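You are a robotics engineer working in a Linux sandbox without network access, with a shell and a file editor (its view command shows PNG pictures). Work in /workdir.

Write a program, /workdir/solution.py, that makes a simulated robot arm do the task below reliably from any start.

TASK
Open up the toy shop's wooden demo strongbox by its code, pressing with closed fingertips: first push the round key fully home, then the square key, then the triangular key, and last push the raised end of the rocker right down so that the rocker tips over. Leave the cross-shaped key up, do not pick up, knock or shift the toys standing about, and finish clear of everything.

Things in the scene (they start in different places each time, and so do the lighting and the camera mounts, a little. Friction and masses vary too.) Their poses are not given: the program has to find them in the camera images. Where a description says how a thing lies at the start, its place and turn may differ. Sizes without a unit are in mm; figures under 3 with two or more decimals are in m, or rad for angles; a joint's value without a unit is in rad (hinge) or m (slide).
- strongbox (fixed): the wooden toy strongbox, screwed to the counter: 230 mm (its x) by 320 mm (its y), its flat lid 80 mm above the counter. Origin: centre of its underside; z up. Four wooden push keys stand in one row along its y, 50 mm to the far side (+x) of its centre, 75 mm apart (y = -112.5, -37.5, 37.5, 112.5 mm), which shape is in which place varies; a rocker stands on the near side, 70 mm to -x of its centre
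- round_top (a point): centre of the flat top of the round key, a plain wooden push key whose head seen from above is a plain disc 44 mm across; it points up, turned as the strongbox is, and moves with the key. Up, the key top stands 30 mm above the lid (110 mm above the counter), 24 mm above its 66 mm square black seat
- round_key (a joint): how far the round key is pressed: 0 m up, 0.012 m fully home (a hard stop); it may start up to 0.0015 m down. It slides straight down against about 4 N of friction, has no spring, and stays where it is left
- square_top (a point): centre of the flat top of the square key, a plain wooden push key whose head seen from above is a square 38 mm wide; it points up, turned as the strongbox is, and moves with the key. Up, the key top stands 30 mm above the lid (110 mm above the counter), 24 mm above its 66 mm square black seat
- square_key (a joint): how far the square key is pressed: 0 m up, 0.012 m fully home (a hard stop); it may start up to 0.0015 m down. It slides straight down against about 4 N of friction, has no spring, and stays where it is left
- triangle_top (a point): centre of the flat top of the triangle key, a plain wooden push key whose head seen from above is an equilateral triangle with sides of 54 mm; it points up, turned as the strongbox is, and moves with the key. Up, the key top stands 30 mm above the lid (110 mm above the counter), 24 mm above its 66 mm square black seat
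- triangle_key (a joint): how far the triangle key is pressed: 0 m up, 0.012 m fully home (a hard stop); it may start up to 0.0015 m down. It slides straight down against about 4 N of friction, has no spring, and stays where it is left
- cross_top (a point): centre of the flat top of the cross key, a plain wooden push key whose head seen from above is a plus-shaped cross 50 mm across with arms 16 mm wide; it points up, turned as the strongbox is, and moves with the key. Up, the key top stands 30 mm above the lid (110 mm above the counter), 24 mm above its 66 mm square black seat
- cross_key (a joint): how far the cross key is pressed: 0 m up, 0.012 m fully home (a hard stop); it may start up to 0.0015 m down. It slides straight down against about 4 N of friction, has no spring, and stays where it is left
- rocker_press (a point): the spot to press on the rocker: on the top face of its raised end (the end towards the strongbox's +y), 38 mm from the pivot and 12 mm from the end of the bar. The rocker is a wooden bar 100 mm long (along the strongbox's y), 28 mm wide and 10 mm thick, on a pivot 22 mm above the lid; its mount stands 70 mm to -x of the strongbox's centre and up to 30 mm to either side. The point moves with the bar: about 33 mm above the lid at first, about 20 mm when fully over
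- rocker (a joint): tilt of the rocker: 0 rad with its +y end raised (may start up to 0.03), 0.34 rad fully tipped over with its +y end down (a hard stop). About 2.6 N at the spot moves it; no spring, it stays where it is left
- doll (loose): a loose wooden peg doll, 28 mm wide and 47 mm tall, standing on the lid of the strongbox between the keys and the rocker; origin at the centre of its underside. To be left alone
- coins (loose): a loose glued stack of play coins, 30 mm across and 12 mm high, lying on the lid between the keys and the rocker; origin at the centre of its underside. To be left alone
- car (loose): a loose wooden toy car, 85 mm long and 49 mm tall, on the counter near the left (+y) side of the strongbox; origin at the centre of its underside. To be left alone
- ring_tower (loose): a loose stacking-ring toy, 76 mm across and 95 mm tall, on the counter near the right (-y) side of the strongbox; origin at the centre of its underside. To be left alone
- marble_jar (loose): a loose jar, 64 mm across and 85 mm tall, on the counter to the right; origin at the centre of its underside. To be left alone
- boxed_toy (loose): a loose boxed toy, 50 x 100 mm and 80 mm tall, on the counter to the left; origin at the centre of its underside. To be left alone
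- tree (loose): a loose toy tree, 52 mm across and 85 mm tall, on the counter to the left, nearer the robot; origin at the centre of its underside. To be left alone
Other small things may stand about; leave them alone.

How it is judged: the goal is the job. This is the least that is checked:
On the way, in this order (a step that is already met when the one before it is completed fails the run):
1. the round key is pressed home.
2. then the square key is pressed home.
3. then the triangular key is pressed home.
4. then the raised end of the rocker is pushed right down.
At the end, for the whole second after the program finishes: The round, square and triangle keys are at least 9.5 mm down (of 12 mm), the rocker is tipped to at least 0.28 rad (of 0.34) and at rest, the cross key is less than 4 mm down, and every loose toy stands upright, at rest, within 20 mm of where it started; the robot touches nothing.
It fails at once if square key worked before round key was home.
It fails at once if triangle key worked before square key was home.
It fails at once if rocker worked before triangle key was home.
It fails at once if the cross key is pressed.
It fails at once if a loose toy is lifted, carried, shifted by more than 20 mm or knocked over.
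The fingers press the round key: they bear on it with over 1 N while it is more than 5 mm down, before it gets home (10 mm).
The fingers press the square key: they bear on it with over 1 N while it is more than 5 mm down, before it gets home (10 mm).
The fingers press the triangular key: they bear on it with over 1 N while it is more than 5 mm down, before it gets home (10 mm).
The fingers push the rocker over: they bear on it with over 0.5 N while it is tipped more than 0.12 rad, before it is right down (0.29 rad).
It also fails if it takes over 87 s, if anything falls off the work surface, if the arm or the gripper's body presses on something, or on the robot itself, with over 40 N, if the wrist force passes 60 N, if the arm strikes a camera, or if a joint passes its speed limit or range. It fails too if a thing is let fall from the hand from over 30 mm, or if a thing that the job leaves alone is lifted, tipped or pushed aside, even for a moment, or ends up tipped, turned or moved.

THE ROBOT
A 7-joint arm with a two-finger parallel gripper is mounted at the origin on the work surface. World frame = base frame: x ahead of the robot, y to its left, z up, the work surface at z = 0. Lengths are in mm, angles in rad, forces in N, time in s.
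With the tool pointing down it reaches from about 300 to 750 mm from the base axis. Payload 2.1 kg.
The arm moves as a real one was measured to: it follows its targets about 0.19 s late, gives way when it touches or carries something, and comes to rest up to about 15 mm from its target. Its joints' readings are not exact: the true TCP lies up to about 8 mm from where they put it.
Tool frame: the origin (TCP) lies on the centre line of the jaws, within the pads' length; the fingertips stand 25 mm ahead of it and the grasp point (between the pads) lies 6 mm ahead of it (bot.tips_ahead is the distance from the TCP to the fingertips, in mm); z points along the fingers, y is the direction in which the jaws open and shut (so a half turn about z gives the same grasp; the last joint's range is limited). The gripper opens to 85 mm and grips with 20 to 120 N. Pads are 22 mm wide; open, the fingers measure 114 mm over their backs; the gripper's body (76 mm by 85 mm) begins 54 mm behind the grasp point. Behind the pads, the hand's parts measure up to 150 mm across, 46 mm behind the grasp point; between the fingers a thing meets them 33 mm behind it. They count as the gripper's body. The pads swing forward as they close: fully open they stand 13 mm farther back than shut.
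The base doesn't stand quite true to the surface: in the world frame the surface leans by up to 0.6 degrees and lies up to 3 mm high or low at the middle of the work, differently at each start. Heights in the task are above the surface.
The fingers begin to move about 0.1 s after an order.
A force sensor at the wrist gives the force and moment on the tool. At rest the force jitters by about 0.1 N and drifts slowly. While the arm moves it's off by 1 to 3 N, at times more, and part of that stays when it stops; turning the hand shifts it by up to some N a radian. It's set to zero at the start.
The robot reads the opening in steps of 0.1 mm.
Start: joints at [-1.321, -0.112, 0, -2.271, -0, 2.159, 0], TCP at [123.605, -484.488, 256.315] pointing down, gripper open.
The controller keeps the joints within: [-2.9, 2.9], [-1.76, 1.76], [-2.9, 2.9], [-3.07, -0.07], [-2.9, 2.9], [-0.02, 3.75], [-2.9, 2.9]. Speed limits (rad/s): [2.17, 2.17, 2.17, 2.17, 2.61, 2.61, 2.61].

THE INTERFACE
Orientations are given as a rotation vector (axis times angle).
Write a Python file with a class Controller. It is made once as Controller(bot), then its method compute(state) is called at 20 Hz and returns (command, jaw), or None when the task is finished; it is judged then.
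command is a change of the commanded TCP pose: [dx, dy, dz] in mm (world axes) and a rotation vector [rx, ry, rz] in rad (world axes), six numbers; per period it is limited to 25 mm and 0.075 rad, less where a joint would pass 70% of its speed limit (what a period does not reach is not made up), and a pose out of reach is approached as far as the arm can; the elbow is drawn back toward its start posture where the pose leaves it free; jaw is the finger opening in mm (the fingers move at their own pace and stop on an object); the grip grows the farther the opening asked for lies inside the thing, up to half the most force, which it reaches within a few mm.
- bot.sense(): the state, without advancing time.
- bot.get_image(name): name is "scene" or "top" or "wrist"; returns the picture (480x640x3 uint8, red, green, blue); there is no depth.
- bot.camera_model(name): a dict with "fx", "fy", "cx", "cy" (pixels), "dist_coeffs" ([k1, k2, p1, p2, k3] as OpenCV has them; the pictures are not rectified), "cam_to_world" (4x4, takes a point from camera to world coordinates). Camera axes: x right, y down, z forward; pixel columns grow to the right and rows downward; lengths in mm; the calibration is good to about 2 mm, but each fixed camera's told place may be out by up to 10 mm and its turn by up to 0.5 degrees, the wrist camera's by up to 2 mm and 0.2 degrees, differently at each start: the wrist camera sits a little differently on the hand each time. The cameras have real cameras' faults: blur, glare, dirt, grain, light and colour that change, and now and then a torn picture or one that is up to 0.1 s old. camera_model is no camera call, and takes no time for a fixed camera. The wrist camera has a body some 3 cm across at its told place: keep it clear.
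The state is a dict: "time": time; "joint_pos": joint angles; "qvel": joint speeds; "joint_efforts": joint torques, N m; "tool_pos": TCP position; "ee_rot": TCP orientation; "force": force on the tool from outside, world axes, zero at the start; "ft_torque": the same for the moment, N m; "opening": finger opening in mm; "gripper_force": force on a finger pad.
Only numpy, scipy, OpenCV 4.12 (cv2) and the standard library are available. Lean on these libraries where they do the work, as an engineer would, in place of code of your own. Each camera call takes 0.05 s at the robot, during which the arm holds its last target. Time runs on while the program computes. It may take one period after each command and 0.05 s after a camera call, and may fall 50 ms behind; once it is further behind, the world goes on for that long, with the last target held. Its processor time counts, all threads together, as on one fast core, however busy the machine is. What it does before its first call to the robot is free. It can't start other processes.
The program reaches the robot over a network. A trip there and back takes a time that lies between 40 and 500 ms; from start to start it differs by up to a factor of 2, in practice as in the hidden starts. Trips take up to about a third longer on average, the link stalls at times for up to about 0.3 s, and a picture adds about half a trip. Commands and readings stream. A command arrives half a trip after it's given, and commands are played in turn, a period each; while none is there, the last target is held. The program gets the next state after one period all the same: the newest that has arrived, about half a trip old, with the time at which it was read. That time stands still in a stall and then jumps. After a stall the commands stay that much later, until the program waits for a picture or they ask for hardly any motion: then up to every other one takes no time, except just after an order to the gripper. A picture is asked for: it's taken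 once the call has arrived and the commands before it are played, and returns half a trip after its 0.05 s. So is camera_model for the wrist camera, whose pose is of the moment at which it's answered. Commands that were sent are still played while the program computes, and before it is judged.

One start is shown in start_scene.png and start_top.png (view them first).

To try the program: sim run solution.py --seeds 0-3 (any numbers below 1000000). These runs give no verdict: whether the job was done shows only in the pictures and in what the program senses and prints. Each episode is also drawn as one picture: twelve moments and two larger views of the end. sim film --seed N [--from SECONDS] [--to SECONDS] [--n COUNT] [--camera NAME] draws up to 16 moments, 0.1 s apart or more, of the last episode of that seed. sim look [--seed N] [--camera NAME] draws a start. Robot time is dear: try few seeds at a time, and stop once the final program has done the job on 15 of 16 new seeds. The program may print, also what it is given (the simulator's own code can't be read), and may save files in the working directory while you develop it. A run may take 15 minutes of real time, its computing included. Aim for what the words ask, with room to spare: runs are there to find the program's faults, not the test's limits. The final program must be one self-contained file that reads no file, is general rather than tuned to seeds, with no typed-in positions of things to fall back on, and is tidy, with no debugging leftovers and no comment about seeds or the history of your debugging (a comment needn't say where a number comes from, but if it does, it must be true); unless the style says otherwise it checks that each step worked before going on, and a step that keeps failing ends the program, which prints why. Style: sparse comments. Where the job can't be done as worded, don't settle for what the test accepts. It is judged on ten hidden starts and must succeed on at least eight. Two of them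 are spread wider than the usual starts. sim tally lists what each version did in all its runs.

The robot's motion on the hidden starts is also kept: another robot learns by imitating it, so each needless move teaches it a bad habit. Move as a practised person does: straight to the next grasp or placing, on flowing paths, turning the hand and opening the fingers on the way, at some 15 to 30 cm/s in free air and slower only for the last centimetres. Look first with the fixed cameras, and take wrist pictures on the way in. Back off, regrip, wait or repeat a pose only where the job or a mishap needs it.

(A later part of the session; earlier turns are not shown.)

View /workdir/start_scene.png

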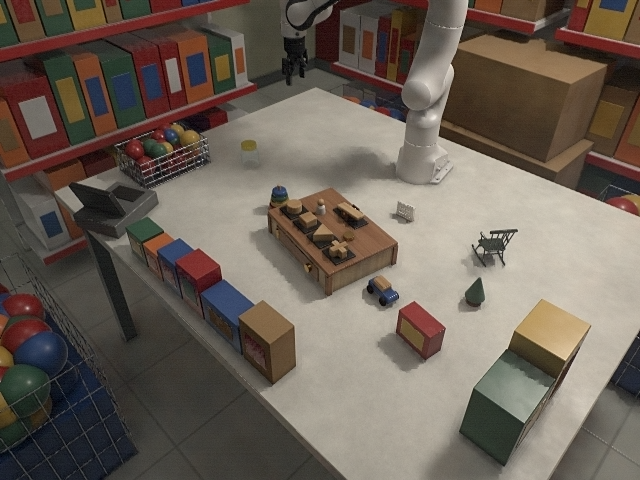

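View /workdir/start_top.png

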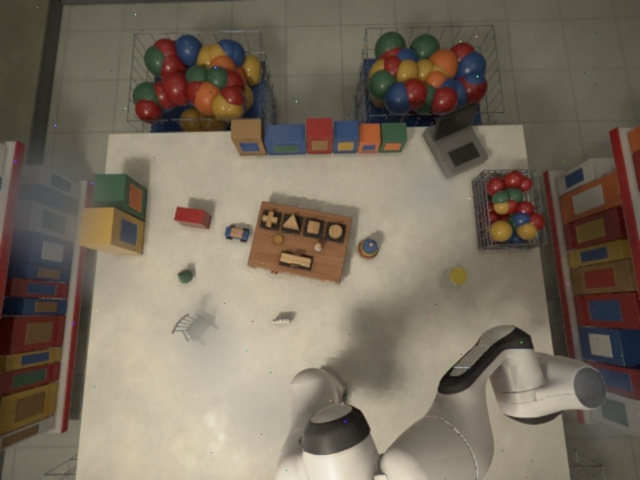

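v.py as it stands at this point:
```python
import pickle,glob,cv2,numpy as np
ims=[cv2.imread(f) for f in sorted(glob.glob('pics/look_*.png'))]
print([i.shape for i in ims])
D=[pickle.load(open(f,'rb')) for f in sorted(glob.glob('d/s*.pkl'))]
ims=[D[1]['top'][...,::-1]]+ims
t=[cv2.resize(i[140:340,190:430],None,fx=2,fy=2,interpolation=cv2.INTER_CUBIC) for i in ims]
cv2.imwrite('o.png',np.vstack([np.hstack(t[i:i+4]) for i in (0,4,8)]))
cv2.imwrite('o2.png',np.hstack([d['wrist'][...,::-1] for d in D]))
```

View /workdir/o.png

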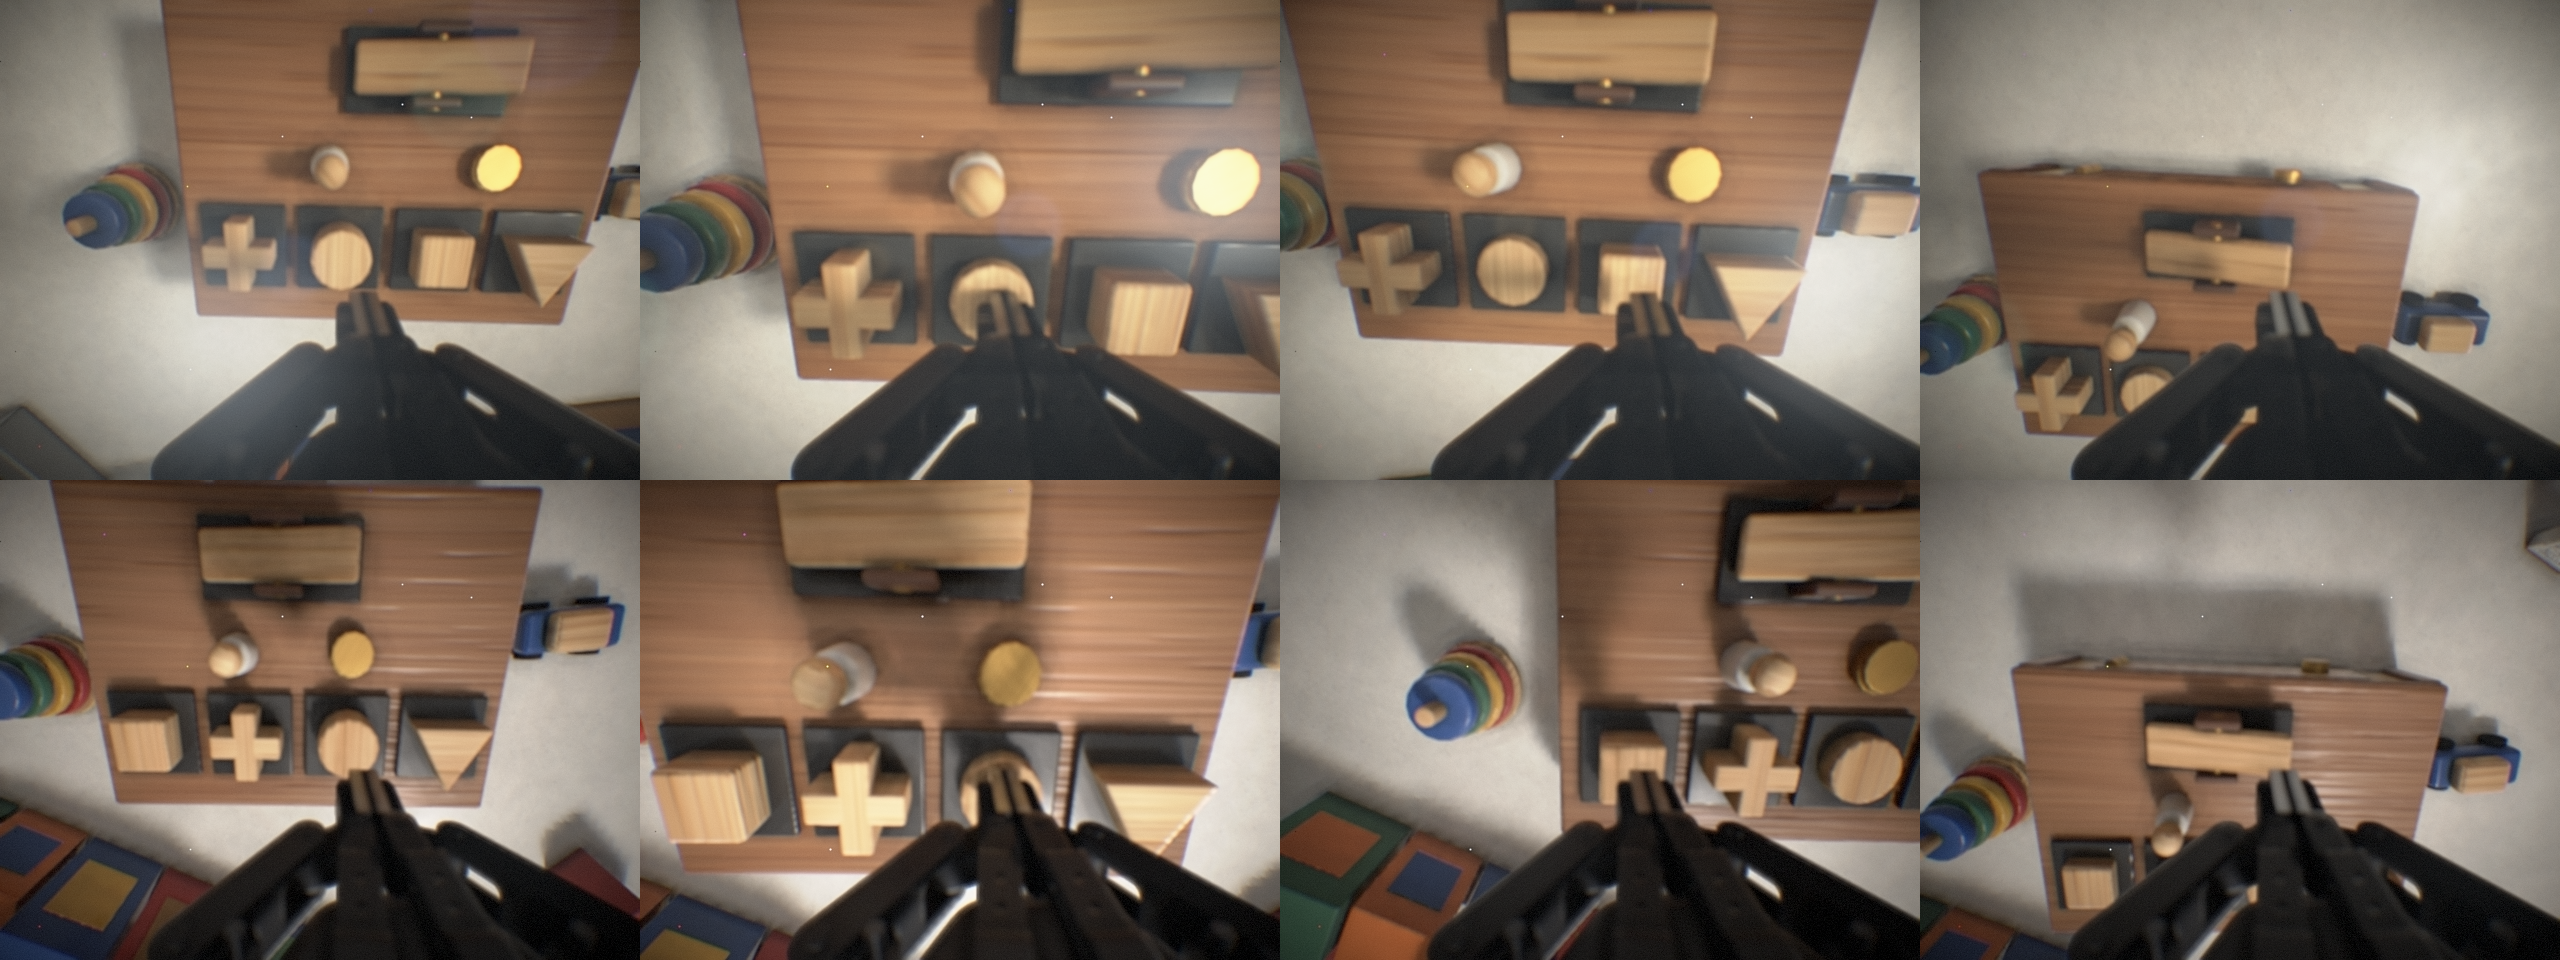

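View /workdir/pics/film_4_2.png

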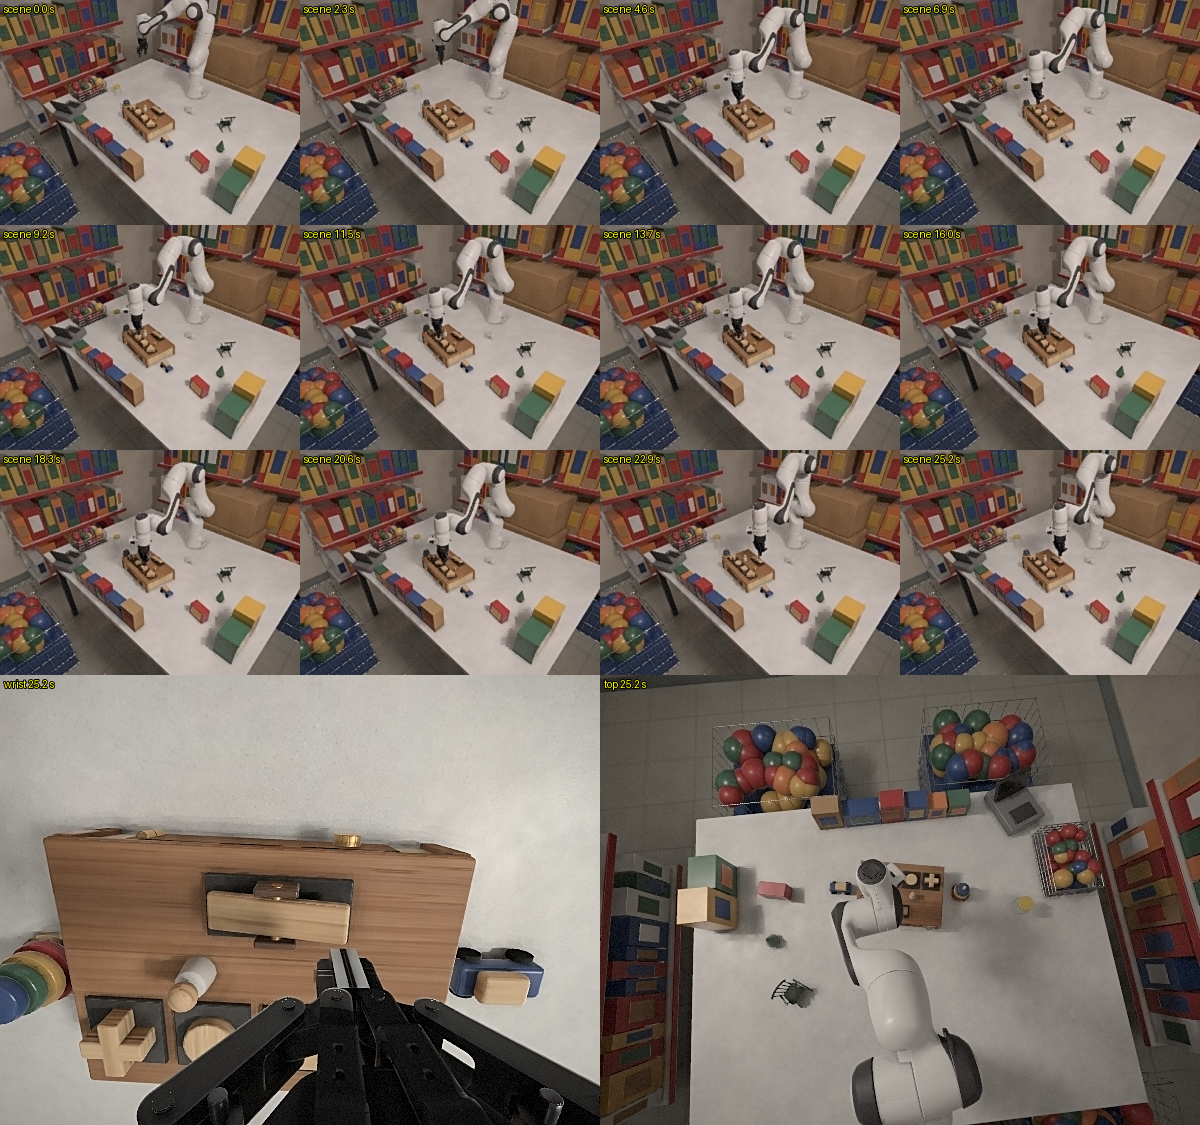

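```bash
cd /workdir; cat > solution.py <<'E'
"""Opens the toy strongbox: round, square and triangular key, then the rocker.

The top camera finds the box and tells the keys apart, one wrist picture on the way in
refines its pose, and each press is confirmed by force and fingertip height.
Units are mm, rad, N and s.
"""
from collections import deque

import cv2
import numpy as np
from scipy.optimize import least_squares, linear_sum_assignment
from scipy.spatial.transform import Rotation as Rot

# The strongbox, in its own frame.
SHAPES = ("round", "square", "triangle", "cross")
SLOTS = np.array([-112.5, -37.5, 37.5, 112.5])
LID_Z, SEAT_Z, SEAT_HALF = 80.0, 86.0, 33.0
KEY_X, KEY_Z, KEY_HOME_Z = 50.0, 110.0, 98.0
ROCKER_X, ROCKER_Z, ROCKER_ARM, ROCKER_HOME_Z = -70.0, 107.0, 38.0, 101.0

# Fingertip heights in the box frame.
LOOK_Z, OVER_KEYS_Z, OVER_DOLL_Z, SLOW_Z, FINISH_Z = 195.0, 145.0, 165.0, 135.0, 190.0

DT = 0.05
FAST, APPROACH, PRESS, CREEP = 270.0, 180.0, 65.0, 12.0
BLEND = np.hanning(10)[1:-1] / np.hanning(10).sum()
# The arm is soft: the force of a press comes from a target below the stop.
PRELOAD, MAX_PRELOAD = 15.0, 32.0
KEY_FORCE, ROCKER_FORCE = 7.5, 6.0
HEIGHT_TOL, AIM_TOL = 6.0, 15.0
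TRIES = 3


class Failure(Exception):
    pass


def pose(position, rotvec):
    T = np.eye(4)
    T[:3, :3] = Rot.from_rotvec(rotvec).as_matrix()
    T[:3, 3] = position
    return T


def apply(T, points):
    return np.asarray(points, float) @ T[:3, :3].T + T[:3, 3]


def grid(half_x, half_y, step):
    nx, ny = round(half_x / step), round(half_y / step)
    return np.mgrid[-nx:nx + 1, -ny:ny + 1] * step


def soft(depth, width):
    return (0.5 + 0.5 * np.tanh(depth / width)).astype(np.float32)


def rectangle(x, y, half_x, half_y):
    return np.minimum(half_x - abs(x), half_y - abs(y))


def head(shape, x, y):
    """How far a point lies inside the outline of a key's head."""
    if shape == "round":
        return 22 - np.hypot(x, y)
    if shape == "square":
        return rectangle(x, y, 19, 19)
    if shape == "triangle":
        return 15.6 - np.maximum(-x, 0.5 * x + 0.866 * abs(y))
    return np.maximum(rectangle(x, y, 25, 8), rectangle(x, y, 8, 25))


def outline(depth, count):
    """Points along the outline of a shape, and its outward normals there."""
    x, y = grid(40, 40, 0.25)
    inside = depth(x, y)
    contour = cv2.findContours(np.uint8(inside >= 0), cv2.RETR_EXTERNAL, cv2.CHAIN_APPROX_NONE)[0][0]
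    j, i = contour[np.linspace(0, len(contour), count, endpoint=False).astype(int), 0].T
    normals = -np.stack([g[i, j] for g in np.gradient(inside)] + [0 * i], axis=1)
    return np.c_[x[i, j], y[i, j], 0 * i], normals / np.linalg.norm(normals, axis=1, keepdims=True)


def high_pass(plan):
    return plan - cv2.GaussianBlur(plan, (0, 0), 4)


def lid_template(yaw):
    u, v = grid(200, 200, SEARCH_STEP)
    x, y = np.cos(yaw) * u + np.sin(yaw) * v, np.cos(yaw) * v - np.sin(yaw) * u
    plan = 1.3 * soft(rectangle(x - ROCKER_X, y, 14, 45), 3)
    plan -= 0.6 * soft(rectangle(x - ROCKER_X, y, 24, 50), 3)
    for slot in SLOTS:
        plan += 1.8 * soft(19 - np.hypot(x - KEY_X, y - slot), 4)
        plan -= soft(rectangle(x - KEY_X, y - slot, SEAT_HALF, SEAT_HALF), 3)
    return high_pass(plan)


SEARCH_STEP = 5.0
LID_TEMPLATES = [(yaw, lid_template(yaw)) for yaw in np.radians(np.arange(-75, 76, 3))]
HEAD_OUTLINES = [outline(lambda x, y: head(shape, x, y), 48) for shape in SHAPES]
SEAT_OUTLINE = outline(lambda x, y: rectangle(x, y, SEAT_HALF, SEAT_HALF), 52)


class View:
    """A picture and its camera; wood is bright in it and the seats are dark."""

    def __init__(self, image, model, cam_to_world):
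        warm = cv2.medianBlur(image, 3) if model.get("near") else image
        self.shade = np.log(warm.astype(np.float32) @ np.float32([0.8, 0.2, 0]) + 8)
        self.model = model
        self.centre = cam_to_world[:3, 3]
        self.world_to_cam = np.linalg.inv(cam_to_world)

    def project(self, points):
        m = self.model
        p = apply(self.world_to_cam, points)
        p = p[..., :2] / p[..., 2:]
        r2 = (p ** 2).sum(-1, keepdims=True)
        k1, k2, _, _, k3 = m["dist_coeffs"]
        return p * (1 + r2 * (k1 + r2 * (k2 + r2 * k3))) * (m["fx"], m["fy"]) + (m["cx"], m["cy"])

    def sees(self, points):
        uv = self.project(points)
        return ((uv > 8) & (uv < np.array(self.shade.shape[::-1]) - 8)).all(-1)

    def read(self, pixels):
        return cv2.remap(self.shade, pixels.astype(np.float32), None, cv2.INTER_LINEAR,
                         borderMode=cv2.BORDER_REPLICATE)

    def plan(self, frame, centre, half, step):
        """The picture as seen from above on a level rectangle of a frame."""
        x, y = grid(*half, step)
        return self.read(self.project(apply(frame, np.dstack([x, y, 0 * x]) + centre)))

    def match(self, frame, centre, depth, half, reach, step=1.0):
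        """Score and place (in the frame) of a bright shape expected near centre."""
        template = soft(depth(*grid(*half, step)), 1.5 * step)
        plan = self.plan(frame, centre, np.add(half, reach), step)
        scores = cv2.matchTemplate(plan, template, cv2.TM_CCOEFF_NORMED)
        best = np.unravel_index(scores.argmax(), scores.shape)
        shift = (best - (np.array(scores.shape) - 1) / 2) * step
        return scores[best], np.add(centre, [*shift, 0])


def find_box(view):
    centre, half = np.array([540.0, 0.0, KEY_Z]), (450, 560)
    plan = high_pass(view.plan(np.eye(4), centre, half, SEARCH_STEP))
    found = []
    for yaw, template in LID_TEMPLATES:
        scores = cv2.matchTemplate(plan, template, cv2.TM_CCORR)
        best = np.unravel_index(scores.argmax(), scores.shape)
        x, y = centre[:2] + (best - (np.array(scores.shape) - 1) / 2) * SEARCH_STEP
        found.append((scores[best], x, y, yaw))
    _, x, y, yaw = max(found)
    return pose([x, y, 0], [0, 0, yaw])


def match_keys(view, box, reach):
    """Score and place of every shape (rows) in every slot (columns)."""
    found = [[view.match(box, (KEY_X, slot, KEY_Z), lambda x, y: head(shape, x, y), (28, 28), reach)
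              for slot in SLOTS] for shape in SHAPES]
    return tuple(np.array([[f[k] for f in row] for row in found]) for k in (0, 1))


def survey(view):
    """From above: box pose, shape scores and the rocker's y; None if the picture is unclear."""
    box = find_box(view)
    for reach in (14, 5):
        scores, places = match_keys(view, box, reach)
        chosen = linear_sum_assignment(scores, maximize=True)
        tops, slots = places[chosen], SLOTS[chosen[1]]
        along = slots @ tops
        turn = pose([0, 0, 0], [0, 0, np.arctan2(-along[0], along[1])])
        box = box @ pose(tops.mean(0) - apply(turn, [KEY_X, 0, KEY_Z]), [0, 0, 0]) @ turn
    scatter = abs(tops[:, :2] - np.c_[np.full(4, KEY_X), slots]).max()
    score, rocker = view.match(box, (ROCKER_X, 0, ROCKER_Z), lambda x, y: rectangle(x, y, 14, 49.5),
                               (20, 56), (8, 42))
    if min(score, *scores[chosen]) < 0.6 or scatter > 4.5:
        return None
    return box, scores, rocker[1]


def visible_edges(view, box, slots):
    """Edge points of heads and seats, with normals from bright to dark."""
    camera = apply(np.linalg.inv(box), view.centre)
    points, normals = [], []
    for (rim, outward), slot in zip(HEAD_OUTLINES, slots):
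        rim = rim + (KEY_X, slot, KEY_Z)
        # On the side facing the camera the head's top runs into its flank.
        away = ((rim - camera) * outward).sum(1) > 0
        points.append(rim[away])
        normals.append(outward[away])
        rim, outward = SEAT_OUTLINE
        rim = rim + (KEY_X, slot, SEAT_Z)
        rim[((rim - camera) * outward).sum(1) < 0, 2] = LID_Z
        points.append(rim)
        normals.append(-outward)
    points, normals = np.vstack(points), np.vstack(normals)
    seen = view.sees(apply(box, points))
    return points[seen], normals[seen]


def refine(view, box, slots):
    """From close by: the box pose fitted to the edges of its keys; None if they do not fit."""
    def row(x, y):
        return np.max([head(shape, x, y - slot) for shape, slot in zip(SHAPES, slots)], axis=0)

    _, place = view.match(box, (KEY_X, 0, KEY_Z), row, (28, 140), (32, 32), 2.0)
    start = box = box @ pose(place - (KEY_X, 0, KEY_Z), [0, 0, 0])
    change = np.zeros(6)
    for reach in (9, 6, 4, 3):
        points, normals = visible_edges(view, box, slots)
        if len(points) < 60:
            return None
        offsets = np.arange(-reach, reach + 0.1, 0.25)
        lines = view.project(apply(box, points[:, None] + offsets[:, None] * normals[:, None]))
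        drop = -np.gradient(cv2.GaussianBlur(view.read(lines), (13, 1), 3), 0.25, axis=1)
        edges = lines[np.arange(len(lines)), drop.argmax(1)]
        clear = drop.max(1) > 0.04
        across = lines[:, -1] - lines[:, 0]
        across *= 2 * reach / (across ** 2).sum(1, keepdims=True)

        def misfit(c):
            moved = view.project(apply(start @ pose(c[:3], c[3:]), points))
            return ((moved - edges) * across).sum(1)[clear]

        change = least_squares(lambda c: np.r_[misfit(c), c[3:5] / 0.004], change, loss="soft_l1",
                               f_scale=0.5, x_scale=[1, 1, 1, 0.005, 0.005, 0.005], max_nfev=12).x
        box = start @ pose(change[:3], change[3:])
    fitting = (abs(misfit(change)) < 1.2).sum() / len(points)
    print("fit", round(fitting, 2), len(points), (place - (KEY_X, 0, KEY_Z)), change.round(3))  # DBG
    return box if fitting > 0.4 and abs(change[2]) < 20 else None


class Controller:
    def __init__(self, bot):
        self.bot = bot
        self.state = bot.sense()
        self.wrist_model = bot.camera_model("wrist")
        self.tool_to_camera = np.linalg.inv(self.tool()) @ self.wrist_model["cam_to_world"]
        self.start_rotation = Rot.from_rotvec(self.state["ee_rot"])
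        # Targets are fingertip x, y, z and the hand's turn about the vertical since the start.
        self.goal = np.r_[self.tips(), 0.0]
        self.sent = self.goal.copy()
        self.recent = deque([self.goal] * len(BLEND), maxlen=len(BLEND))
        self.box = None
        self.steps = self.job()

    def compute(self, state):
        self.state = state
        goal = next(self.steps, None)
        if goal is None:
            return None
        self.goal = goal
        self.recent.append(goal)
        target = BLEND @ np.array(self.recent)
        step, self.sent = target - self.sent, target
        return np.r_[step[:3], 0, 0, step[3]], 0.0

    def tool(self):
        return pose(self.state["tool_pos"], self.state["ee_rot"])

    def tips(self):
        return apply(self.tool(), [0, 0, self.bot.tips_ahead])

    def in_box(self, point):
        return apply(np.linalg.inv(self.box), point)

    def line(self, point, speed):
        """Straight to a point of the box frame, turning the hand square to the box."""
        box_x, hand_x = self.box[:2, 0], self.start_rotation.as_matrix()[:2, 0]
        turn = np.angle(complex(*box_x) / complex(*hand_x))
        end = np.r_[apply(self.box, point), turn]
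        duration = max(np.linalg.norm((end - self.goal)[:3]) / speed, abs(turn - self.goal[3]) / 0.9)
        yield from np.linspace(self.goal, end, max(1, round(duration / DT)) + 1)[1:]

    def rise(self, height):
        yield from self.line([*self.in_box(self.goal[:3])[:2], height], FAST)

    def hold(self, periods):
        for _ in range(periods):
            yield self.goal

    def look_from_above(self):
        model = self.bot.camera_model("top")
        for _ in range(2 * TRIES):
            found = survey(View(self.bot.get_image("top"), model, model["cam_to_world"]))
            if found:
                return found
        raise Failure("the top camera shows no strongbox with four keys and a rocker")

    def look_closely(self, scores):
        """Refines the box pose and returns the y of each shape's key."""
        slots = SLOTS[linear_sum_assignment(scores, maximize=True)[1]]
        yield from self.line([KEY_X, slots[0], LOOK_Z], FAST)
        yield from self.hold(len(BLEND) + 5)
        for _ in range(2 * TRIES):
            image = self.bot.get_image("wrist")
            self.state = self.bot.sense()
            view = View(image, self.wrist_model, self.tool() @ self.tool_to_camera)
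            box = refine(view, self.box, slots)
            if box is not None:
                self.box = box
                return slots
        raise Failure("the wrist picture does not fit the row of keys")

    def push(self, spot, aim, force):
        """Comes down at aim until the fingertips stall; returns their offset from spot, or None."""
        floor = spot[2] - MAX_PRELOAD
        yield from self.line([*aim, SLOW_Z], APPROACH)
        unloaded = deque([self.state["force"][2]], maxlen=8)
        depths = list(np.arange(SLOW_Z, spot[2] - PRELOAD, -PRESS * DT)[1:])
        depths += list(np.arange(depths[-1], floor, -CREEP * DT)[1:]) + [floor] * 30
        last = self.state
        for depth in depths:
            yield np.r_[apply(self.box, [*aim, depth]), self.goal[3]]
            now, tips = self.state, self.in_box(self.tips())
            elapsed = now["time"] - last["time"]
            if elapsed < 0.08:
                continue
            speed = np.linalg.norm(now["tool_pos"] - last["tool_pos"]) / elapsed
            load = min(now["force"][2], last["force"][2]) - np.median(unloaded)
            last = now
            if tips[2] > KEY_Z + 12:
                unloaded.append(now["force"][2])
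            elif load > force and speed < 4 and depth < spot[2] - PRELOAD:
                return tips - spot
        return None

    def press(self, name, spot, force, travel_z):
        """Presses until spot, the place of the fingertips at the hard stop, is reached."""
        aim = spot[:2].copy()
        for _ in range(TRIES):
            height = self.in_box(self.goal[:3])[2]
            if height < travel_z:
                yield from self.rise(travel_z)
                yield from self.line([*aim, travel_z], FAST)
            miss = yield from self.push(spot, aim, force)
            print(name, round(self.state["time"], 1), None if miss is None else miss.round(1), self.state["force"].round(1))  # DBG
            if miss is not None and abs(miss[2]) < HEIGHT_TOL and np.hypot(*miss[:2]) < AIM_TOL:
                return
            aim -= np.clip((self.in_box(self.tips()) - spot)[:2], -AIM_TOL, AIM_TOL)
        raise Failure(f"the {name} did not stop where it is fully down")

    def withdraw(self):
        yield from self.rise(FINISH_Z)
        yield from self.hold(len(BLEND))
        for _ in range(40):
            if self.in_box(self.tips())[2] > OVER_KEYS_Z:
                return
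            yield self.goal
        print("The hand did not come clear of the strongbox.")

    def job(self):
        try:
            self.box, scores, rocker_y = self.look_from_above()
            slots = yield from self.look_closely(scores)
            for shape, slot in zip(SHAPES[:3], slots):
                spot = np.array([KEY_X, slot, KEY_HOME_Z])
                yield from self.press(f"{shape} key", spot, KEY_FORCE, OVER_KEYS_Z)
            spot = np.array([ROCKER_X, rocker_y + ROCKER_ARM, ROCKER_HOME_Z])
            yield from self.press("rocker", spot, ROCKER_FORCE, OVER_DOLL_Z)
            print("Done: three keys home and the rocker tipped over.")
        except Failure as reason:
            print(f"Stopped: {reason}.")
        if self.box is not None:
            yield from self.withdraw()
E
sed -i '/warm = cv2.medianBlur/d; s/np.log(warm.astype/np.log(image.astype/' solution.py
cat > t4.py <<'E'
from solution import *
import pickle,glob,time
np.set_printoptions(suppress=True,linewidth=200,precision=2)
D=[pickle.load(open(f,'rb')) for f in sorted(glob.glob('d/p*.pkl'))]
out=[]
for d in D:
    im,m=d['top']; box,S,ry=survey(View(im,m,m['cam_to_world'])); slots=SLOTS[linear_sum_assignment(S,maximize=True)[1]]
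    for k in (0,2):
        im,m,st,_=d['w'][k]; v=View(im,m,m['cam_to_world']); t=time.time(); b=refine(v,box,slots); print(time.time()-t)
        print(apply(b,[[50,s,98+25] for s in slots[:2]]), d['log'][200][0]['tool_pos'],d['log'][312][0]['tool_pos'])
        print(match_keys(v,b,2)[0], slots, ry, v.match(b,(ROCKER_X,ry,ROCKER_Z),lambda x,y:rectangle(x,y,14,49.5),(20,56),(8,12)))
        o=im[...,::-1].copy()
        for u in v.project(apply(b,np.vstack([visible_edges(v,b,slots)[0],[[-70,ry+38,113]]]))): cv2.circle(o,tuple(np.int32(u.round())),1,(0,255,0),-1)
        out.append(o)
cv2.imwrite('o.png',np.vstack([np.hstack(out[:2]),np.hstack(out[2:])]))
m=D[0]['top'][1]
for f in sorted(glob.glob('pics/look_*.png')):
    r=survey(View(cv2.imread(f)[...,::-1].copy(),m,m['cam_to_world'])); print(r and (linear_sum_assignment(r[1],maximize=True)[1],r[2]))
E
python3 t4.py
```

View /workdir/o.png

```text
fit 0.6 301 [  0. -10.   0.] [ 3.16  2.06 -1.94  0.   -0.01 -0.02]
0.03057551383972168
[[582.72 -65.17 121.25]
 [598.69   8.11 121.57]] [582.06 -57.5  123.95] [591.82  15.   124.52]
[[0.53 0.9  0.82 0.42]
 [0.34 0.81 0.88 0.42]
 [0.45 0.68 0.7  0.63]
 [0.76 0.65 0.51 0.37]] [ -37.5   37.5  112.5 -112.5] 16.0 (np.float32(0.83477664), array([-70.,  17., 107.]))
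fit 0.56 298 [-6. -6.  0.] [ 6.26 -0.07 -0.42  0.01  0.   -0.03]
0.032535552978515625
[[581.05 -63.52 122.21]
 [597.09   9.74 122.83]] [582.06 -57.5  123.95] [591.82  15.   124.52]
[[0.32 0.48 0.6  0.45]
 [0.18 0.45 0.68 0.44]
 [0.28 0.46 0.48 0.68]
 [0.57 0.39 0.35 0.38]] [ -37.5   37.5  112.5 -112.5] 16.0 (np.float32(0.8426997), array([-70.,  20., 107.]))
fit 0.62 299 [ 4. -4.  0.] [ 0.66  0.18  0.85 -0.01  0.   -0.02]
0.026619911193847656
[[ 587.03   22.28  123.56]
 [ 653.23 -112.31  124.7 ]] [579.48  20.96 123.32] [ 643.58 -109.63  123.88]
[[0.72 0.58 0.84 0.5 ]
 [0.74 0.39 0.77 0.53]
 [0.61 0.55 0.62 0.7 ]
 [0.48 0.82 0.63 0.39]] [  37.5 -112.5  112.5  -37.5] -11.0 (np.float32(0.7314438), array([-69.,  -9., 107.]))
fit 0.62 224 [ 2. -8.  0.] [ 2.23  2.59 -0.11 -0.03  0.   -0.03]
0.028900861740112305
[[ 586.67   22.67  121.82]
 [ 652.38 -112.12  125.76]] [579.48  20.96 123.32] [ 643.58 -109.63  123.88]
[[0.41 0.52 0.31 0.08]
 [0.45 0.41 0.27 0.09]
 [0.3  0.4  0.31 0.16]
 [0.19 0.71 0.34 0.06]] [  37.5 -112.5  112.5  -37.5] -11.0 (np.float32(0.7958892), array([-66., -16., 107.]))
(array([1, 2, 3, 0]), np.float64(16.0))
(array([2, 1, 0, 3]), np.float64(-2.0))
(array([3, 0, 1, 2]), np.float64(22.0))
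(array([2, 0, 3, 1]), np.float64(-10.0))
(array([1, 0, 2, 3]), np.float64(-23.0))
(array([3, 1, 0, 2]), np.float64(-27.0))
(array([1, 3, 2, 0]), np.float64(1.0))
(array([0, 2, 3, 1]), np.float64(-28.0))
(array([2, 0, 3, 1]), np.float64(-14.0))
(array([3, 1, 2, 0]), np.float64(29.0))
(array([2, 0, 3, 1]), np.float64(26.0))
```

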